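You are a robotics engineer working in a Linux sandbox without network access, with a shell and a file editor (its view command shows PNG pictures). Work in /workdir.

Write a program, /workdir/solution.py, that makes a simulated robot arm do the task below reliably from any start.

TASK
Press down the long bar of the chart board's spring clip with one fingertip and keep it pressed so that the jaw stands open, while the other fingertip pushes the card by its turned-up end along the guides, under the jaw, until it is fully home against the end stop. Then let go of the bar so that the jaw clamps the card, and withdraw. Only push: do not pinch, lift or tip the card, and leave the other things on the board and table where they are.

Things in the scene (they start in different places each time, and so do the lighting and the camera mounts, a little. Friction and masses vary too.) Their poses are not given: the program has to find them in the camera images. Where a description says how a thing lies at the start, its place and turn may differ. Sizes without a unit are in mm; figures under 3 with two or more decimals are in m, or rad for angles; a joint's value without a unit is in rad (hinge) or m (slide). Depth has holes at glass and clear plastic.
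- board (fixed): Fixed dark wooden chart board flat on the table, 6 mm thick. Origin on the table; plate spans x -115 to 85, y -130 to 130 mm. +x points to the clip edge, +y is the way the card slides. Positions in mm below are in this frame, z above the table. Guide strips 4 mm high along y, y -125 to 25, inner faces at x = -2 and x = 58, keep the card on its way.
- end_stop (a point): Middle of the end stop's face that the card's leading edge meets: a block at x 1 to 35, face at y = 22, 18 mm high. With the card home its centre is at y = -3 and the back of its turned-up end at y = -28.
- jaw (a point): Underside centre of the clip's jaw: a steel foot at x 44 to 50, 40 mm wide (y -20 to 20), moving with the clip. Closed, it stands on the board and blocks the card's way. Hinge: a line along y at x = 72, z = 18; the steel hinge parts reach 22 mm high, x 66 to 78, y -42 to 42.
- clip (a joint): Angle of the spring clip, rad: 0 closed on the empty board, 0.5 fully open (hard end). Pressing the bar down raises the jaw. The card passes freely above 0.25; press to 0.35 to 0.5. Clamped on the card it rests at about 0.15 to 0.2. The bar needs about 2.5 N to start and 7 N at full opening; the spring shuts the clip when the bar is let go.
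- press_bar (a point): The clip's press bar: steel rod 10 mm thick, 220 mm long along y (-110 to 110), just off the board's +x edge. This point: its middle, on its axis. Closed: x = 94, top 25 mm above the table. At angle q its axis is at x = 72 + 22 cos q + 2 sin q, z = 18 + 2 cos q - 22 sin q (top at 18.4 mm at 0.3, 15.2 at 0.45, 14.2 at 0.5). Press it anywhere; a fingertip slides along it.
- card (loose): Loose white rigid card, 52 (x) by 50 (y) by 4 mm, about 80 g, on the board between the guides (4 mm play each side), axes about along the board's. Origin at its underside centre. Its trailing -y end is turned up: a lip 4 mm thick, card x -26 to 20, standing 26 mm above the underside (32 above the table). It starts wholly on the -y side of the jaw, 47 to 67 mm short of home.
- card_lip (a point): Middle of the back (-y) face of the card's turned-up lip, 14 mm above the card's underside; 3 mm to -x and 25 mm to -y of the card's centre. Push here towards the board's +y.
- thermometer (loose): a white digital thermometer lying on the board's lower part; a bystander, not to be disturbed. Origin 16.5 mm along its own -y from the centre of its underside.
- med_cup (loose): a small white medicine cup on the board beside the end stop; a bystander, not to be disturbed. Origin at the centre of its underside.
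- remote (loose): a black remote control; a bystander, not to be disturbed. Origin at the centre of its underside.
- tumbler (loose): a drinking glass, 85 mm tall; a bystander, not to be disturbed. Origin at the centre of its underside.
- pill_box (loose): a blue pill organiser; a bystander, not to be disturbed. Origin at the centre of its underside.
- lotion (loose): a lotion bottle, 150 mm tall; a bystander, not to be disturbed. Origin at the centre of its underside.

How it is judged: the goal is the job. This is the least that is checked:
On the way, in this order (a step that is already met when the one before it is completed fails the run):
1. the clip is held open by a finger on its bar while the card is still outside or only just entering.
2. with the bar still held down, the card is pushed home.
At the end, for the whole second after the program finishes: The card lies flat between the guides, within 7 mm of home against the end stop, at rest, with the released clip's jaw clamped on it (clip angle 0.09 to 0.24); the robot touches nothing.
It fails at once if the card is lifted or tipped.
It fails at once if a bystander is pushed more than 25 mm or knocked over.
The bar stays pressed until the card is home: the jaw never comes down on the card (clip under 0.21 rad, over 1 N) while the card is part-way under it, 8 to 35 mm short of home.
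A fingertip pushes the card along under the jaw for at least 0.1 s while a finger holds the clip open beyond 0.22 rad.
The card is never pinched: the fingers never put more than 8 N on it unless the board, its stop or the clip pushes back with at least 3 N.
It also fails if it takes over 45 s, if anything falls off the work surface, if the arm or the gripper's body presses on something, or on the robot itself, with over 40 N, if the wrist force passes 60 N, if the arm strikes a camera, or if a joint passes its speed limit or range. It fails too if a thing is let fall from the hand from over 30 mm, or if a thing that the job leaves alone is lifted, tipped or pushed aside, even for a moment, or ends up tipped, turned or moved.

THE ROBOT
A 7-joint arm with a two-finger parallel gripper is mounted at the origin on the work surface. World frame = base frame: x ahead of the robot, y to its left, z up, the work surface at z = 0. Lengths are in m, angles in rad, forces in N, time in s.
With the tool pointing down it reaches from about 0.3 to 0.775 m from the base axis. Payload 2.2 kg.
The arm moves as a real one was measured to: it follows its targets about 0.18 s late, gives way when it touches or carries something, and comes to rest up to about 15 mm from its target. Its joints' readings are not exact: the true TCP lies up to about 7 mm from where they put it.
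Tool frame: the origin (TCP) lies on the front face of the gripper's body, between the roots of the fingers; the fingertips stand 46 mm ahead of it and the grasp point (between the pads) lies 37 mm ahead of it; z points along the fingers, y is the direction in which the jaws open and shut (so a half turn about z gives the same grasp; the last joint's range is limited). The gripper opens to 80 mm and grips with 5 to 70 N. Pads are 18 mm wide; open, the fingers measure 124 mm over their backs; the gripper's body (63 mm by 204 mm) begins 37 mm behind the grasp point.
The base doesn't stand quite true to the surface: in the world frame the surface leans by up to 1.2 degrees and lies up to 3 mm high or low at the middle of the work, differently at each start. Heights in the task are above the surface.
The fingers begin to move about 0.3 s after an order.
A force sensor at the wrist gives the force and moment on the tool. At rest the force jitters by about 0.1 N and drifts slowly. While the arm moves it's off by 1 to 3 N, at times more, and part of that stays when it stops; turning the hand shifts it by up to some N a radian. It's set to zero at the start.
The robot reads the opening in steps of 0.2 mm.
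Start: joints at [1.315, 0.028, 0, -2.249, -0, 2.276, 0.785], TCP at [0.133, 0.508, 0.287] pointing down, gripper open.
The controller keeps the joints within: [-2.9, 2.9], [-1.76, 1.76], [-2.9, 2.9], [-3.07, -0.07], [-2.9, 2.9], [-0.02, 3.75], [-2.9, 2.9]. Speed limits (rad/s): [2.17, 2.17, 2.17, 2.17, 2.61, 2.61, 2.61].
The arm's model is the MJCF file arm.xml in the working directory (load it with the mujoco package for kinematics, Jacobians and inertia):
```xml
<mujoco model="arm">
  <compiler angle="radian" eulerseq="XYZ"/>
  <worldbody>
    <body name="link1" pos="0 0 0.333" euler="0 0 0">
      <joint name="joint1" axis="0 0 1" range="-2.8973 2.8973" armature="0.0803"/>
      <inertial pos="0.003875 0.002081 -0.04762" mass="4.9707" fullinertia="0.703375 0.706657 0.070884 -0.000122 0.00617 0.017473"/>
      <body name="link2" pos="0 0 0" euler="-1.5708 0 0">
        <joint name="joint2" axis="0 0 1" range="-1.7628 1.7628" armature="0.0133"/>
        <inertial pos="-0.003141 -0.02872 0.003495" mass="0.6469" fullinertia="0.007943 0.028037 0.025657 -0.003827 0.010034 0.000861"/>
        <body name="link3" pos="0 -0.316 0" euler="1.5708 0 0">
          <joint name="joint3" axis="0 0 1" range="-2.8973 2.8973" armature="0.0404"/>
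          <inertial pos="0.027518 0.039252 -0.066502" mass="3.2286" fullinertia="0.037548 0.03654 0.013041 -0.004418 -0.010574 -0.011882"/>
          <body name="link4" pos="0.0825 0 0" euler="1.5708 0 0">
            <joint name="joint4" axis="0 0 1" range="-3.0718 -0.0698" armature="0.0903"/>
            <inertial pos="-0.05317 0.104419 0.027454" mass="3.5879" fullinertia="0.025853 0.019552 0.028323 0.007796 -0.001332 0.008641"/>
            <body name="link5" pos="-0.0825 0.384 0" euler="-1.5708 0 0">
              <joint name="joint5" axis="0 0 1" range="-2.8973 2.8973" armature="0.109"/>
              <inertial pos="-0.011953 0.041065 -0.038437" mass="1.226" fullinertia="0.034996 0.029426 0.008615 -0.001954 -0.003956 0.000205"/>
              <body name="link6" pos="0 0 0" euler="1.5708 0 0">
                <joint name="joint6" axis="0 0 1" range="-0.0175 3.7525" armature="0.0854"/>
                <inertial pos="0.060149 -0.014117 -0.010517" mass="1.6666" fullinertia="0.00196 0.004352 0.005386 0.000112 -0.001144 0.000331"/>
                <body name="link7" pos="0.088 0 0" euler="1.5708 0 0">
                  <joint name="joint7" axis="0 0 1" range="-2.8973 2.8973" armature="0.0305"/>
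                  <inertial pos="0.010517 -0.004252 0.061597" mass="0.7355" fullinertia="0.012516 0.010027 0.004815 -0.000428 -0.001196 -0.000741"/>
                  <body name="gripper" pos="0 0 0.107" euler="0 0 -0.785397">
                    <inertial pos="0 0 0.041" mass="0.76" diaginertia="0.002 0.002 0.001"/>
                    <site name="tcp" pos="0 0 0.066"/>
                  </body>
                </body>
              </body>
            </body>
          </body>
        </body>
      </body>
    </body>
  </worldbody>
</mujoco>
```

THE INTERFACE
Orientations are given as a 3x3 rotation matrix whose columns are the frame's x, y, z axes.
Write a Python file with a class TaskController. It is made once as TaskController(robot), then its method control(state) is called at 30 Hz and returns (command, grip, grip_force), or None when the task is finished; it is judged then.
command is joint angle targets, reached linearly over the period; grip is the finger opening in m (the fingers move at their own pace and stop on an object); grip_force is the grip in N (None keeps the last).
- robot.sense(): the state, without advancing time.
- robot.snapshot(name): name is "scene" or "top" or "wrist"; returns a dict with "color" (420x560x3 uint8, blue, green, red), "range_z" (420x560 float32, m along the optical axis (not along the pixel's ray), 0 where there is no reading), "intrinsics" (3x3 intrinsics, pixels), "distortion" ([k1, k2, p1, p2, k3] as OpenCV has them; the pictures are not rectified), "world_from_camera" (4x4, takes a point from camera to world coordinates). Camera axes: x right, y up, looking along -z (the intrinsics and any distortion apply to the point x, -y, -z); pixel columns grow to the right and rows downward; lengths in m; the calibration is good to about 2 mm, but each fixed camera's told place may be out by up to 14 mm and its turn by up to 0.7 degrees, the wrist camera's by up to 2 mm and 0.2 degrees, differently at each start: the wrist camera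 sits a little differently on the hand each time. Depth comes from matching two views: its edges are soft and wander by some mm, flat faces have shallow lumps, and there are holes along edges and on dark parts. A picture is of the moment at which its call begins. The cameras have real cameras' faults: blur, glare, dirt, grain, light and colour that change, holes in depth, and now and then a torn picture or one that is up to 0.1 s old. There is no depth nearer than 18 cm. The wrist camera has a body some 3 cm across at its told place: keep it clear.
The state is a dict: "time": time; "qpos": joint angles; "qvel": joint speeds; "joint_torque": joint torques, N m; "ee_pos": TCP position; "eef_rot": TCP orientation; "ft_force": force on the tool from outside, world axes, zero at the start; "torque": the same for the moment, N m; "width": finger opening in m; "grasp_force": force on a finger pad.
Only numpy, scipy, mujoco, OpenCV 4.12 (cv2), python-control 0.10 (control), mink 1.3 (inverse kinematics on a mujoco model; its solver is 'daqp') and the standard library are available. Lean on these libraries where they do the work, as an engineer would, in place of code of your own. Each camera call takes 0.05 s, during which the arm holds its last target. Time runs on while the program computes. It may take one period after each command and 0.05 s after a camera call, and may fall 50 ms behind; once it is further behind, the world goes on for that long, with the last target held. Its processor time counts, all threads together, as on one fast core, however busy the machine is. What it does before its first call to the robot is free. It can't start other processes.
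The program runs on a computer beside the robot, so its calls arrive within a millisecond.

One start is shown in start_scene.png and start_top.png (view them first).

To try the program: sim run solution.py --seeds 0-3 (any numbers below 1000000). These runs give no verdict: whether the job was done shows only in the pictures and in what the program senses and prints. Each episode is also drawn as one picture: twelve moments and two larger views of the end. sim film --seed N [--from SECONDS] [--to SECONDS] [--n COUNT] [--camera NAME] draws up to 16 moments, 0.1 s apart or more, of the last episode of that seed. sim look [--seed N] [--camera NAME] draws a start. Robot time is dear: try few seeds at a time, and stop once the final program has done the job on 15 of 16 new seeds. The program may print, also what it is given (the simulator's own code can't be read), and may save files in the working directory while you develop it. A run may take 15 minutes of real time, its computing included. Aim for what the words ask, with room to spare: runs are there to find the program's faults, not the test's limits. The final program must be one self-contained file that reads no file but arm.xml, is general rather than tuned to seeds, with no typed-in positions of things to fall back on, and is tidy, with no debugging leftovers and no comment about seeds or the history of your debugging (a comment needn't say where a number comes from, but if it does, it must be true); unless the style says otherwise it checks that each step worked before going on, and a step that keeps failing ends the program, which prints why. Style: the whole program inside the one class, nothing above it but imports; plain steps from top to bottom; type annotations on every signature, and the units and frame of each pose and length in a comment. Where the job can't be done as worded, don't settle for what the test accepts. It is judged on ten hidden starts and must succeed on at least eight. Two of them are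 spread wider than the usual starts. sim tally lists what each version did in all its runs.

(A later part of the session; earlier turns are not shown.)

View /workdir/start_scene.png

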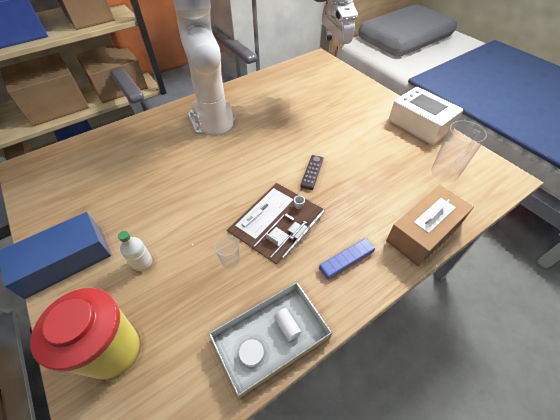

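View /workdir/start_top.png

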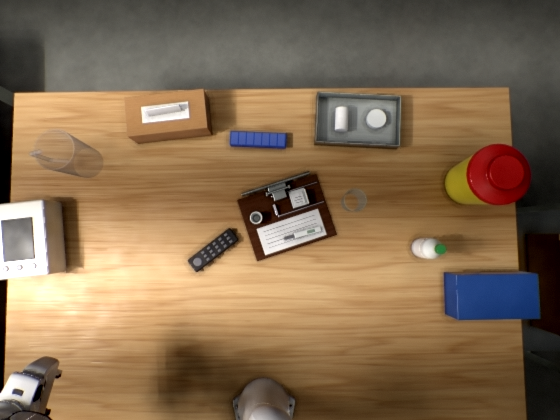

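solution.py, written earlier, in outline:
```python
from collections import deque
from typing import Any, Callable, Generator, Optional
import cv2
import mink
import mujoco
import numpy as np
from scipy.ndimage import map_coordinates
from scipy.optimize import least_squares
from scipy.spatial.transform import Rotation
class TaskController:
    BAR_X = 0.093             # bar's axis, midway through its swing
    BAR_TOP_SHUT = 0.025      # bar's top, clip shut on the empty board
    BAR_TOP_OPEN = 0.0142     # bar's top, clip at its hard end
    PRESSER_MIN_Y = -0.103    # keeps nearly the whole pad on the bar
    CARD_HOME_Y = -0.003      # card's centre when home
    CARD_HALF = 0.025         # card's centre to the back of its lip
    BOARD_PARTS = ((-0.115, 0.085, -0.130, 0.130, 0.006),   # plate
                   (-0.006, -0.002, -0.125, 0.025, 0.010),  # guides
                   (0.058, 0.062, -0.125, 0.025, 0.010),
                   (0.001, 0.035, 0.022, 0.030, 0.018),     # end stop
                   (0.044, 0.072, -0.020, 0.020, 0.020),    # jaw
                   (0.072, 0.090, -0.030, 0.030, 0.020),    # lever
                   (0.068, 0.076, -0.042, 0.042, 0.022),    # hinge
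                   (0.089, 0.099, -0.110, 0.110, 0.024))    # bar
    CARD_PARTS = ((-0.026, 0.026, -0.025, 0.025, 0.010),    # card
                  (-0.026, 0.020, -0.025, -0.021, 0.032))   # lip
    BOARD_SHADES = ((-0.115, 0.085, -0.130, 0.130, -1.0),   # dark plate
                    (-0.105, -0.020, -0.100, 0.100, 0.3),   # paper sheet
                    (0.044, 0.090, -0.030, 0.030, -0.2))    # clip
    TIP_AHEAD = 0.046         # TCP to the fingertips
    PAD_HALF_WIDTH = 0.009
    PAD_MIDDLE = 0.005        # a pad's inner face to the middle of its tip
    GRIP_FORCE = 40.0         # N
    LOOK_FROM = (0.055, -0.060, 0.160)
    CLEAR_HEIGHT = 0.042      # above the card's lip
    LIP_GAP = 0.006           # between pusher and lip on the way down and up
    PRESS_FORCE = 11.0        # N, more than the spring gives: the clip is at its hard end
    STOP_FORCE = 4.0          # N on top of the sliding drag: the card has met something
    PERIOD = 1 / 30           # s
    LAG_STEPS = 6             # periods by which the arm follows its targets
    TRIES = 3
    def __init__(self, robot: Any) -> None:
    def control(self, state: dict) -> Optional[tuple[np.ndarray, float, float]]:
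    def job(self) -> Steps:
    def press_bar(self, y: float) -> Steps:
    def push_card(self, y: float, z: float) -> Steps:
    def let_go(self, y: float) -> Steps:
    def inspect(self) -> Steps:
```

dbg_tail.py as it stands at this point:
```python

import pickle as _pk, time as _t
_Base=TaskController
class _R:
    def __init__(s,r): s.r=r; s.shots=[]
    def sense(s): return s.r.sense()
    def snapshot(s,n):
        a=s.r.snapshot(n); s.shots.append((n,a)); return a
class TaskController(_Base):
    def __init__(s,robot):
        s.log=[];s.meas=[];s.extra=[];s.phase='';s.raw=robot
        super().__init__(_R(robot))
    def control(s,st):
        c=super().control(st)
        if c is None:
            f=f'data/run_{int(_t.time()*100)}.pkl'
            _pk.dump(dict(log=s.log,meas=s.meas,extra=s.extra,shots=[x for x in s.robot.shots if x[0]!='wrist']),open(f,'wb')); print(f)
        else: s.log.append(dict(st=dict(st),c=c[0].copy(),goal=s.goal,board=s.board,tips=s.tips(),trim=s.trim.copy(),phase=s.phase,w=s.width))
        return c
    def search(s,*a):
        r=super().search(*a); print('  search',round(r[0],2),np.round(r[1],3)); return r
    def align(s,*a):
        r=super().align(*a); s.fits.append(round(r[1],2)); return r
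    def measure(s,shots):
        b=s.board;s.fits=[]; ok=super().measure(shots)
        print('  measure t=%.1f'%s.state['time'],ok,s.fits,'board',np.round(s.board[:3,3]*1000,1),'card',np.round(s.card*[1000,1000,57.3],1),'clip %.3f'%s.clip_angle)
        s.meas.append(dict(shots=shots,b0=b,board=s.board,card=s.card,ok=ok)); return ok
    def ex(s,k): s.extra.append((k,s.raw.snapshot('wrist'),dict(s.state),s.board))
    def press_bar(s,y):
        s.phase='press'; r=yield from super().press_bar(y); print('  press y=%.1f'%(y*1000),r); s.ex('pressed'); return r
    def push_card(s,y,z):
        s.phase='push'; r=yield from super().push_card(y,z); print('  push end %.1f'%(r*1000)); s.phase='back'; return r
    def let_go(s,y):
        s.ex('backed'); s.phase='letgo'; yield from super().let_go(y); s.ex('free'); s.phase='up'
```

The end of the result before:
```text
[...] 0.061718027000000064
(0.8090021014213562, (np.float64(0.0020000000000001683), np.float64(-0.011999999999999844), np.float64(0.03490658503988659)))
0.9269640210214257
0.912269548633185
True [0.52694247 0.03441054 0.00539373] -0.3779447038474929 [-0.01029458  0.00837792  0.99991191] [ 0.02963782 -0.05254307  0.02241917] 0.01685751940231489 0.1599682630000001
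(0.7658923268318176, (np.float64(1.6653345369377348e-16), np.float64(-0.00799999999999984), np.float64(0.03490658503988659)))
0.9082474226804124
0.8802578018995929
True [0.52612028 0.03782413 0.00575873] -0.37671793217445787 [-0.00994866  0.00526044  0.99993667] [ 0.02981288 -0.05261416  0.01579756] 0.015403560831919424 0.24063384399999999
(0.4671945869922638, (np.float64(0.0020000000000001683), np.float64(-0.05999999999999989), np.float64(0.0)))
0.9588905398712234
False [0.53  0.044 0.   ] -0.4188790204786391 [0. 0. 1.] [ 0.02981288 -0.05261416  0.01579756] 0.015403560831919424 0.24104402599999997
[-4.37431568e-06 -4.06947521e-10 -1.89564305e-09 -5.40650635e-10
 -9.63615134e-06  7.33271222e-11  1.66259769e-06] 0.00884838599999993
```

```bash
cd /workdir; cat > ov.py <<'E'
import pickle,glob,numpy as np,cv2,sys
from solution import TaskController as T
def overlay(shot,board,card,k=2):
    im=cv2.resize(shot['color'],None,fx=k,fy=k,interpolation=cv2.INTER_CUBIC)
    def box(pose,p,col):
        x0,x1,y0,y1,z=p;c=np.array([[x0,y0,z],[x1,y0,z],[x1,y1,z],[x0,y1,z],[x0,y0,z]])
        c=np.concatenate([np.linspace(c[i],c[i+1],20) for i in range(4)])
        u=T.project(T,shot,c@pose[:3,:3].T+pose[:3,3]); cv2.polylines(im,[np.int32(((u+.5)*k-.5)*16)],False,col,1,cv2.LINE_AA,4)
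    for p in T.BOARD_PARTS[:-1]+((.089,.099,-.11,.11,.02),): box(board,p,(0,200,0))
    if card is not None:
        for p in T.CARD_PARTS: box(board@T.planar_pose(*card),p,(0,0,255))
    return im
if __name__=='__main__':
    exec(open('off.py').read().split("for k in")[0])
    o=[]
    for k in('w1','w2'):
        c.board=b;c.measure([sn[k][0]]);o.append(overlay(sn[k][0],c.board,c.card,3)[:900,250:1250])
    cv2.imwrite('z.png',cv2.hconcat(o))
E
python3 ov.py >/dev/null
```

View /workdir/z.png

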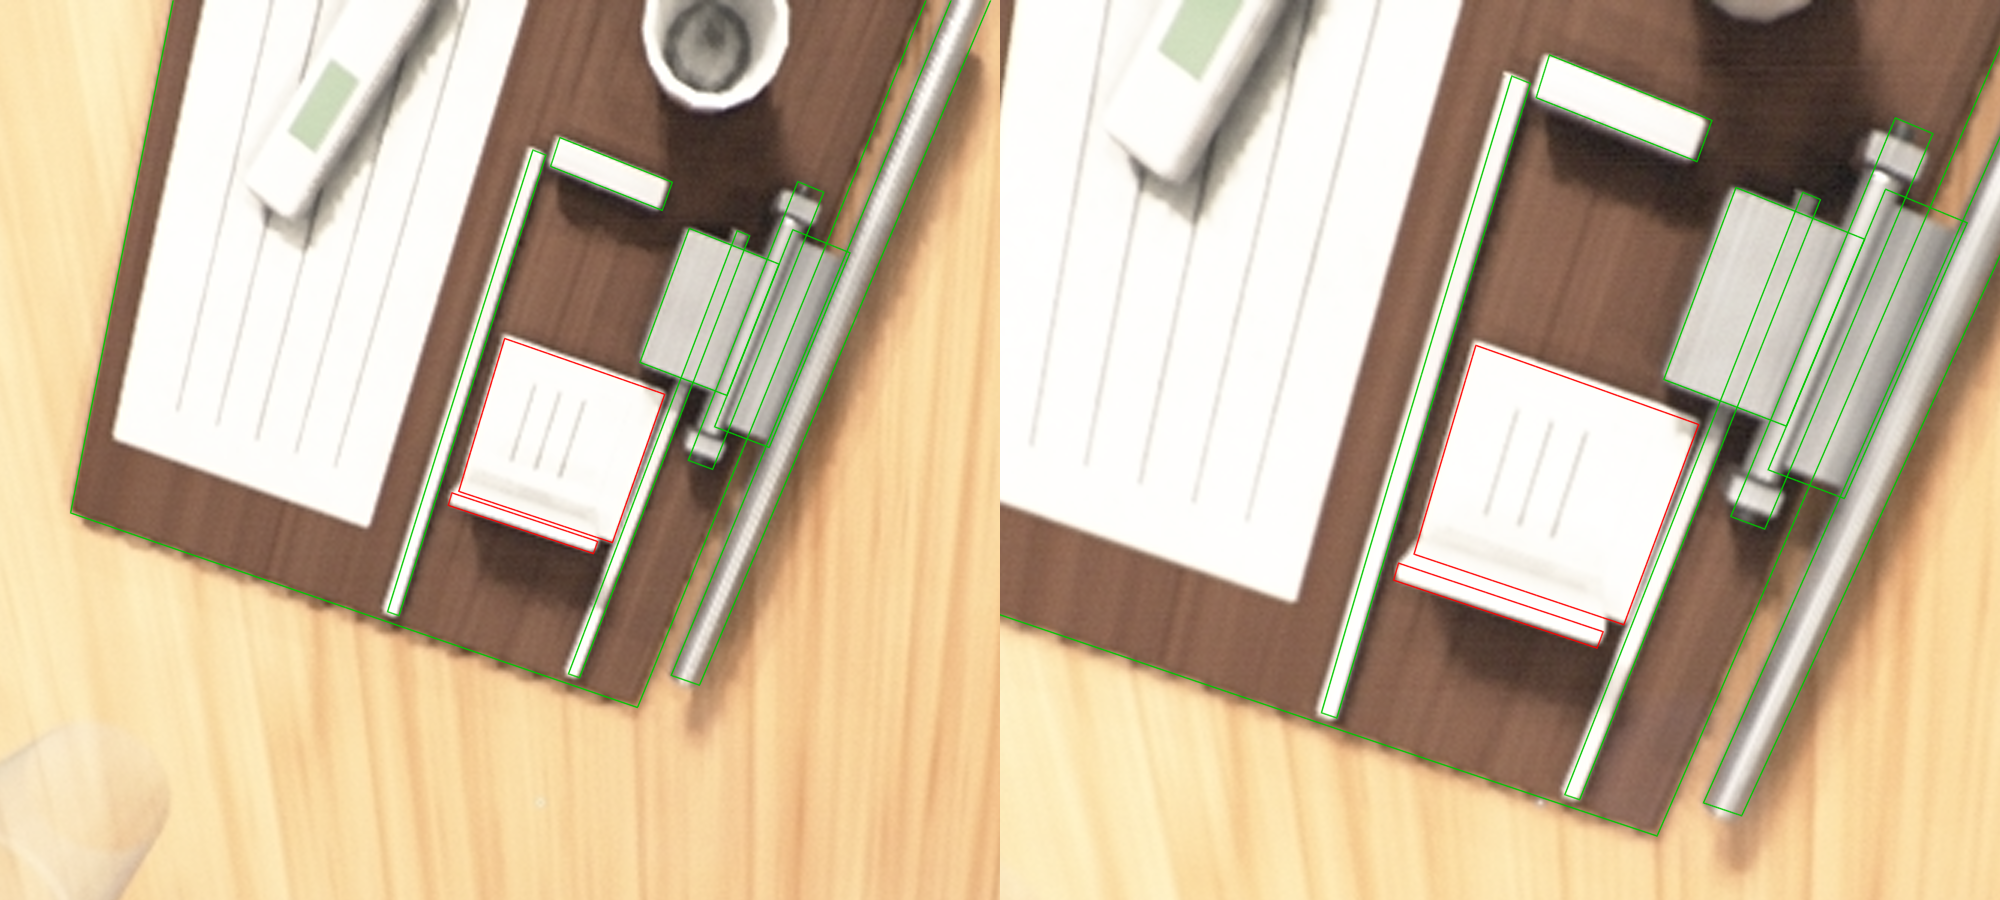

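```bash
cd /workdir; sed -i "s/s.phase='press'; r=/s.ex('pre'); s.phase='press'; r=/" dbg_tail.py
cat > plot.py <<'E'
import pickle,glob,numpy as np,cv2,sys
import matplotlib; matplotlib.use('Agg'); import matplotlib.pyplot as plt
from solution import TaskController as T
from ov import overlay
n=int(sys.argv[1]); fs=sorted(glob.glob('data/run_*'))[-n:]
fig,ax=plt.subplots(4,n,figsize=(max(12,6*n),12),squeeze=False);rows=[]
for j,f in enumerate(fs):
    D=pickle.load(open(f,'rb'));L=[l for l in D['log'] if T.into(l['board'],l['tips'][:3,3])[2]<.06]
    t=[l['st']['time'] for l in L]
    P=np.array([T.into(l['board'],l['tips'][:3,3]) for l in L])*1000;G=np.array([T.into(l['board'],l['goal'][:3,3]) for l in L])*1000
    F=np.array([l['st']['ft_force']@l['board'][:3,:3] for l in L]);E=np.array([T.pose_error(l['goal'],l['tips'])[3:]@l['board'][:3,:3] for l in L])*57.3
    if L:
      ax[0,j].plot(t,P-G);ax[0,j].set_ylim(-7,7);ax[1,j].plot(t,P[:,2],t,G[:,2],t,-P[:,1]/2);ax[1,j].set_ylim(5,55);ax[2,j].plot(t,F);ax[3,j].plot(t,E);ax[3,j].set_ylim(-3,3)
    for a in ax[:,j]:a.grid()
    r=[overlay(s,b,None,1) for k,s,st,b in D['extra']][:4]
    rows.append(cv2.hconcat(r+[np.zeros((420,560,3),np.uint8)]*(4-len(r))))
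plt.tight_layout();plt.savefig('p.png',dpi=80);cv2.imwrite('z.png',cv2.vconcat(rows))
E
cat solution.py dbg_tail.py > dev.py; sim run dev.py --seeds 0; python3 plot.py 1
```

View /workdir/z.png

View /workdir/p.png

```text
seed 0: ran (20.12 s, 0.05 s of it while the program computed)
  peaks (forces smoothed over 0.04 s; joint_speed as a share of its limit): {'wrist_N': 23.73, 'joint_speed': 0.41}
  printed:
      search 0.73 [ 0.53   0.044 -0.419]
      search 0.78 [ 0.    -0.01   0.035]
      measure t=4.1 True [0.96, 0.86] board [525.6  37.    6. ] card [ 29.9 -52.1   1.5] clip 0.010
      press y=-92.1 0.01331701739417758
    Stopped: the arm does not reach its goal
    data/run_179921435557.pkl
seed 0 drawn, picture: /workdir/pics/film_2_0.png
1 run
```

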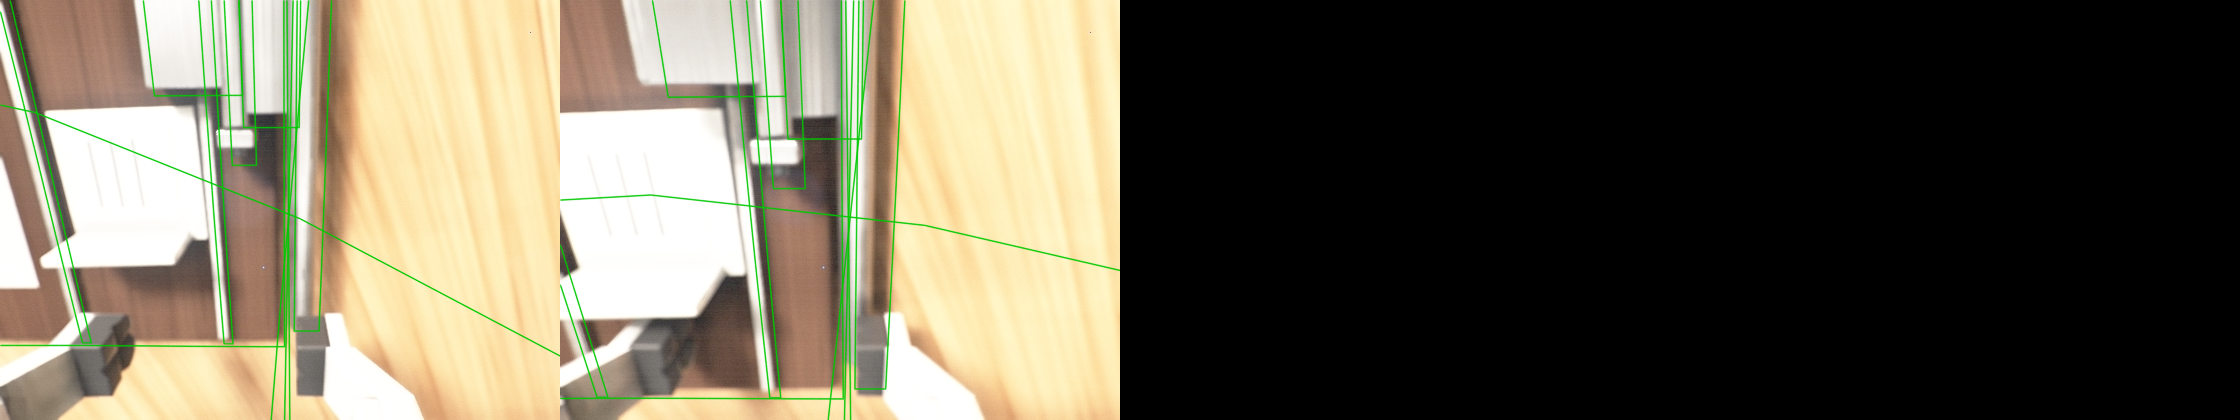

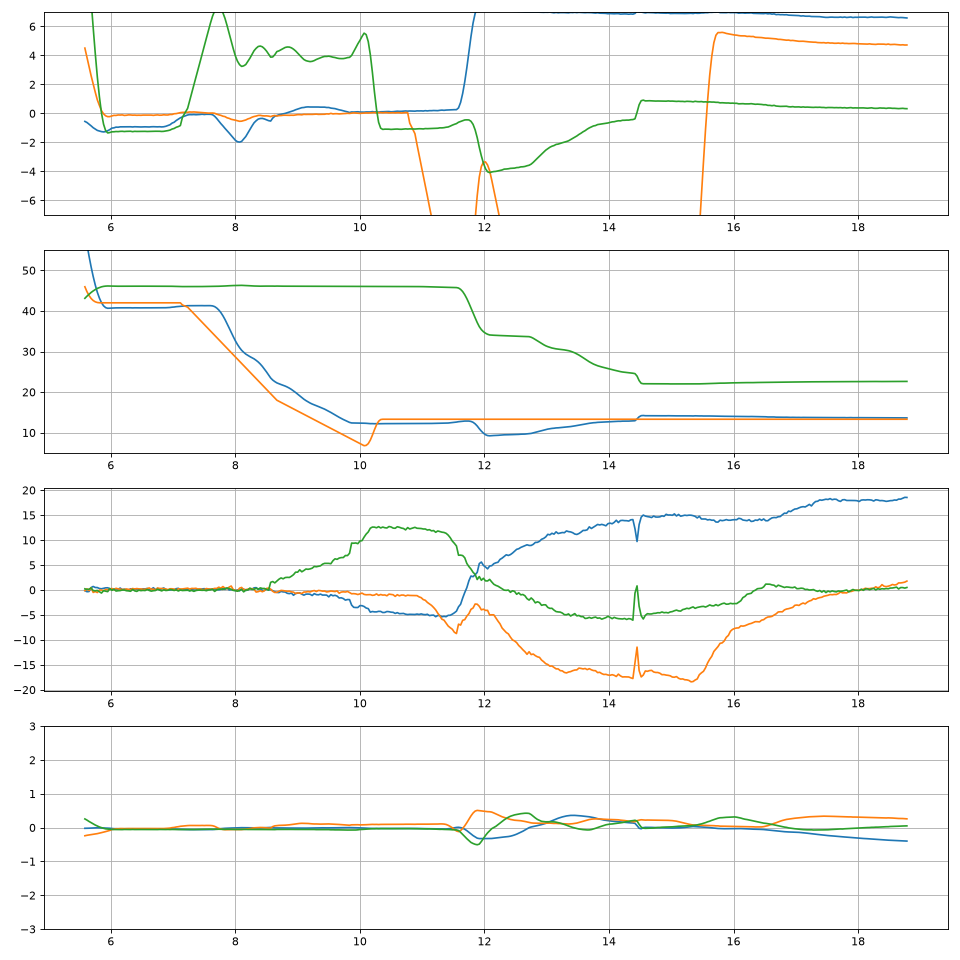

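```bash
cd /workdir; cat > ident.py <<'E'
import pickle,glob,numpy as np,mujoco
import matplotlib; matplotlib.use('Agg'); import matplotlib.pyplot as plt
np.set_printoptions(precision=3,suppress=True,linewidth=200)
m=mujoco.MjModel.from_xml_path('arm.xml');d=mujoco.MjData(m)
D=pickle.load(open(sorted(glob.glob('data/run_*'))[0],'rb'));L=D['log']
A=[];b=[];X=[];t=[];V=[];E=[]
for i in range(2,len(L)):
    st=L[i]['st'];d.qpos[:]=st['qpos'];d.qvel[:]=0;mujoco.mj_forward(m,d)
    J=np.zeros((6,7));mujoco.mj_jacSite(m,d,J[:3],J[3:],0)
    e=L[i-1]['c']-st['qpos'];v=st['qvel']
    Jp,Jr=J[:3],J[3:]
    A.append(np.c_[np.diag(e),Jp.T@Jp@e,Jr.T@Jr@e,-np.diag(v),-Jp.T@Jp@v,-Jr.T@Jr@v,np.eye(7)])
    b.append(st['joint_torque']-d.qfrc_bias);X.append(J.T@np.r_[st['ft_force'],st['torque']]);t.append(st['time']);V.append(v);E.append(e)
A=np.array(A);b=np.array(b);X=np.array(X);V=np.array(V);E=np.array(E)
p=np.linalg.lstsq(A.reshape(-1,A.shape[2]),b.ravel(),rcond=None)[0];print(p,(A@p-b).std(0))
fig,ax=plt.subplots(7,1,figsize=(16,16))
for j in range(7):
    ax[j].plot(t,b[:,j],label='tau-g');ax[j].plot(t,(A@p)[:,j],label='fit');ax[j].plot(t,-X[:,j],label='-ext');ax[j].plot(t,np.clip(V[:,j]*20,-3,3),label='v');ax[j].plot(t,np.clip(E[:,j]*50,-8,8),label='e*50');ax[j].grid()
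ax[0].legend();plt.tight_layout();plt.savefig('p.png',dpi=90)
E
python3 ident.py
```

View /workdir/p.png

View /workdir/pics/film_2_0.png

```text
[ 49.081  36.5    56.712  18.714  29.411  23.061  10.83  357.132   7.595  10.306   7.912  12.332   5.801   8.905   2.947   1.944  53.531   1.123  -0.359   0.011  -0.48   -0.066   0.011  -0.064
   0.081] [0.414 0.274 0.293 0.319 0.154 0.203 0.058]
```

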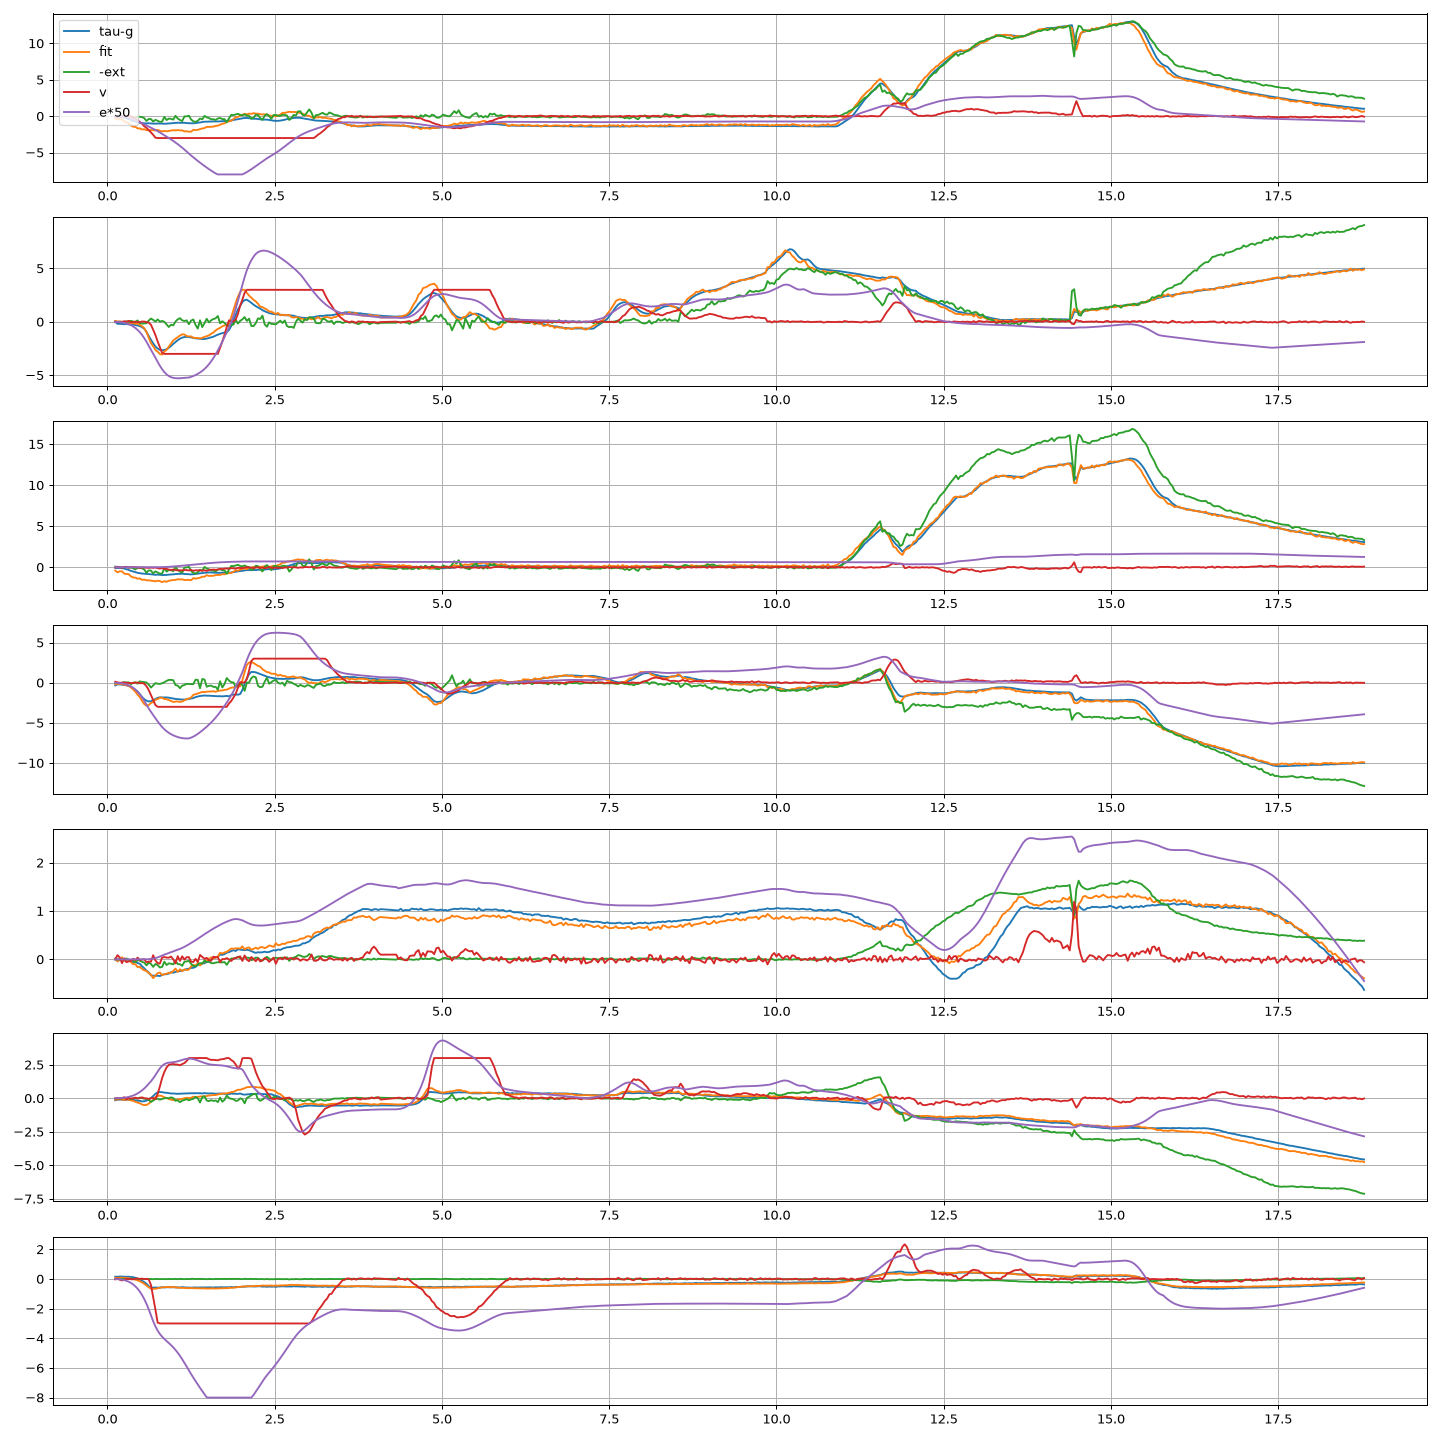

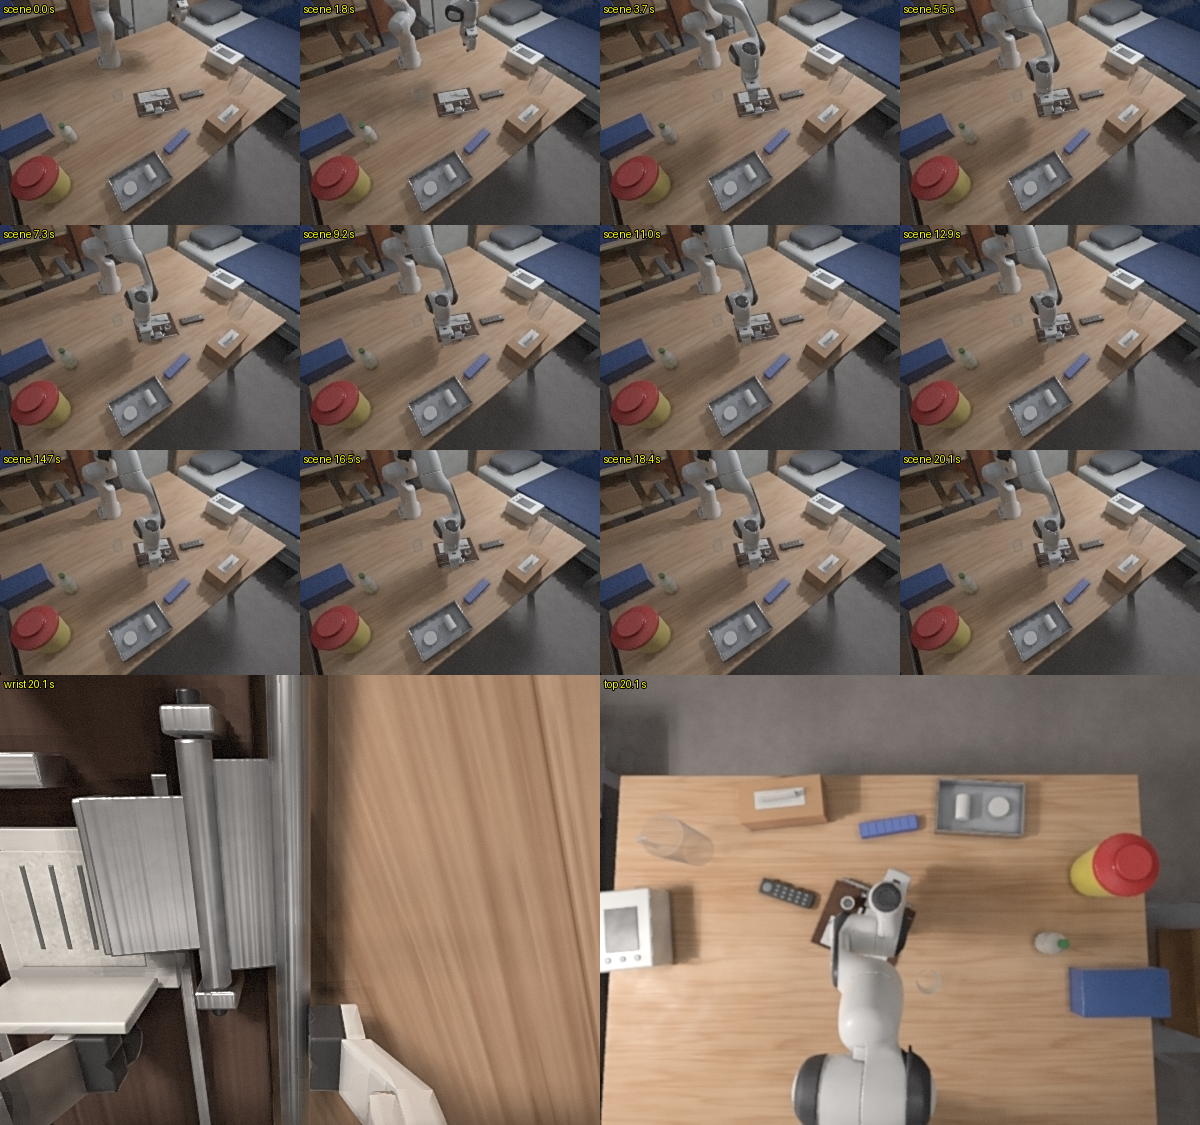

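```bash
cd /workdir; cat > ident2.py <<'E'
import pickle,glob,numpy as np,mujoco
import matplotlib; matplotlib.use('Agg'); import matplotlib.pyplot as plt
np.set_printoptions(precision=2,suppress=True,linewidth=200)
m=mujoco.MjModel.from_xml_path('arm.xml');d=mujoco.MjData(m)
L1=[(l['st'],l['c']) for l in pickle.load(open(sorted(glob.glob('data/run_*'))[0],'rb'))['log']]
L2=pickle.load(open(sorted(glob.glob('data/ex*'))[-1],'rb'))[0]
fig,ax=plt.subplots(2,4,figsize=(20,10));ax=ax.ravel()
for lag in(0,.02,.04,.05,.06,.08,.1):
  A=[];b=[]
  for L,col in((L1,'b'),(L2,'r')):
    ts=np.array([s['time'] for s,c in L]);C=np.array([c for s,c in L]);V=np.array([s['qvel'] for s,c in L]);Ac=np.gradient(V,ts,axis=0);R=[]
    for i in range(len(L)):
        st=L[i][0];d.qpos[:]=st['qpos'];d.qvel[:]=0;mujoco.mj_forward(m,d);g=d.qfrc_bias.copy()
        J=np.zeros((6,7));mujoco.mj_jacSite(m,d,J[:3],J[3:],0)
        e=np.array([np.interp(ts[i]-lag,ts+1/30,C[:,j]) for j in range(7)])-st['qpos'];v=st['qvel'];Jp,Jr=J[:3],J[3:]
        A.append(np.c_[np.diag(e),Jp.T@Jp@e,Jr.T@Jr@e,-np.diag(v),-Jp.T@Jp@v,-Jr.T@Jr@v]);b.append(st['joint_torque']-g)
        d.qvel[:]=v;mujoco.mj_forward(m,d);r=np.zeros(7);mujoco.mj_mulM(m,d,r,Ac[i])
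        R.append(st['joint_torque']-d.qfrc_bias-r)
    R=np.array(R);k=ts<(8.4 if col=='b' else 99)
    if lag==0:
        for j in range(7): ax[j].plot(np.arcsinh(V[k,j]/.02),R[k,j],col+'.-',lw=.3);ax[j].grid(True)
  A=np.array(A);b=np.array(b)
  p=np.linalg.lstsq(A.reshape(-1,A.shape[2]),b.ravel(),rcond=None)[0];print(lag,p,(A@p-b).std(0))
plt.tight_layout();plt.savefig('p.png',dpi=80)
E
python3 ident2.py
```

View /workdir/p.png

```text
0 [ 49.92  36.23  39.37  20.44  29.79  23.71   9.52 344.74   8.75  10.4    7.86  20.72   6.42   8.71   3.49   1.82  49.19   1.68] [0.49 0.28 0.36 0.28 0.15 0.17 0.09]
0.02 [ 50.86  37.31  38.48  21.06  29.82  24.56   9.94 348.75   8.17   9.47   7.65  16.01   6.23   8.39   3.2    1.7   43.6    1.25] [0.35 0.2  0.29 0.2  0.14 0.16 0.09]
0.04 [ 51.21  38.1   37.71  21.52  29.85  25.24  10.24 352.02   7.73   8.42   7.33  11.83   5.96   8.05   2.83   1.55  37.67   0.88] [0.24 0.14 0.24 0.13 0.13 0.16 0.08]
0.05 [ 51.21  38.39  37.36  21.69  29.86  25.49  10.33 353.29   7.59   7.87   7.11  10.24   5.8    7.86   2.62   1.46  34.55   0.72] [0.21 0.12 0.22 0.11 0.13 0.16 0.09]
0.06 [ 51.11  38.62  37.04  21.83  29.87  25.71  10.4  354.43   7.47   7.31   6.88   8.68   5.62   7.67   2.4    1.37  31.37   0.56] [0.19 0.12 0.22 0.1  0.13 0.15 0.09]
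0.08 [ 50.78  38.87  36.45  22.03  29.9   26.    10.45 356.07   7.36   6.19   6.33   6.56   5.22   7.28   1.91   1.17  24.79   0.31] [0.21 0.16 0.23 0.12 0.13 0.16 0.09]
0.1 [ 50.3   38.9   35.94  22.1   29.93  26.14  10.42 357.13   7.36   5.08   5.71   5.02   4.77   6.88   1.38   0.96  18.01   0.09] [0.27 0.22 0.26 0.18 0.13 0.16 0.1 ]
```

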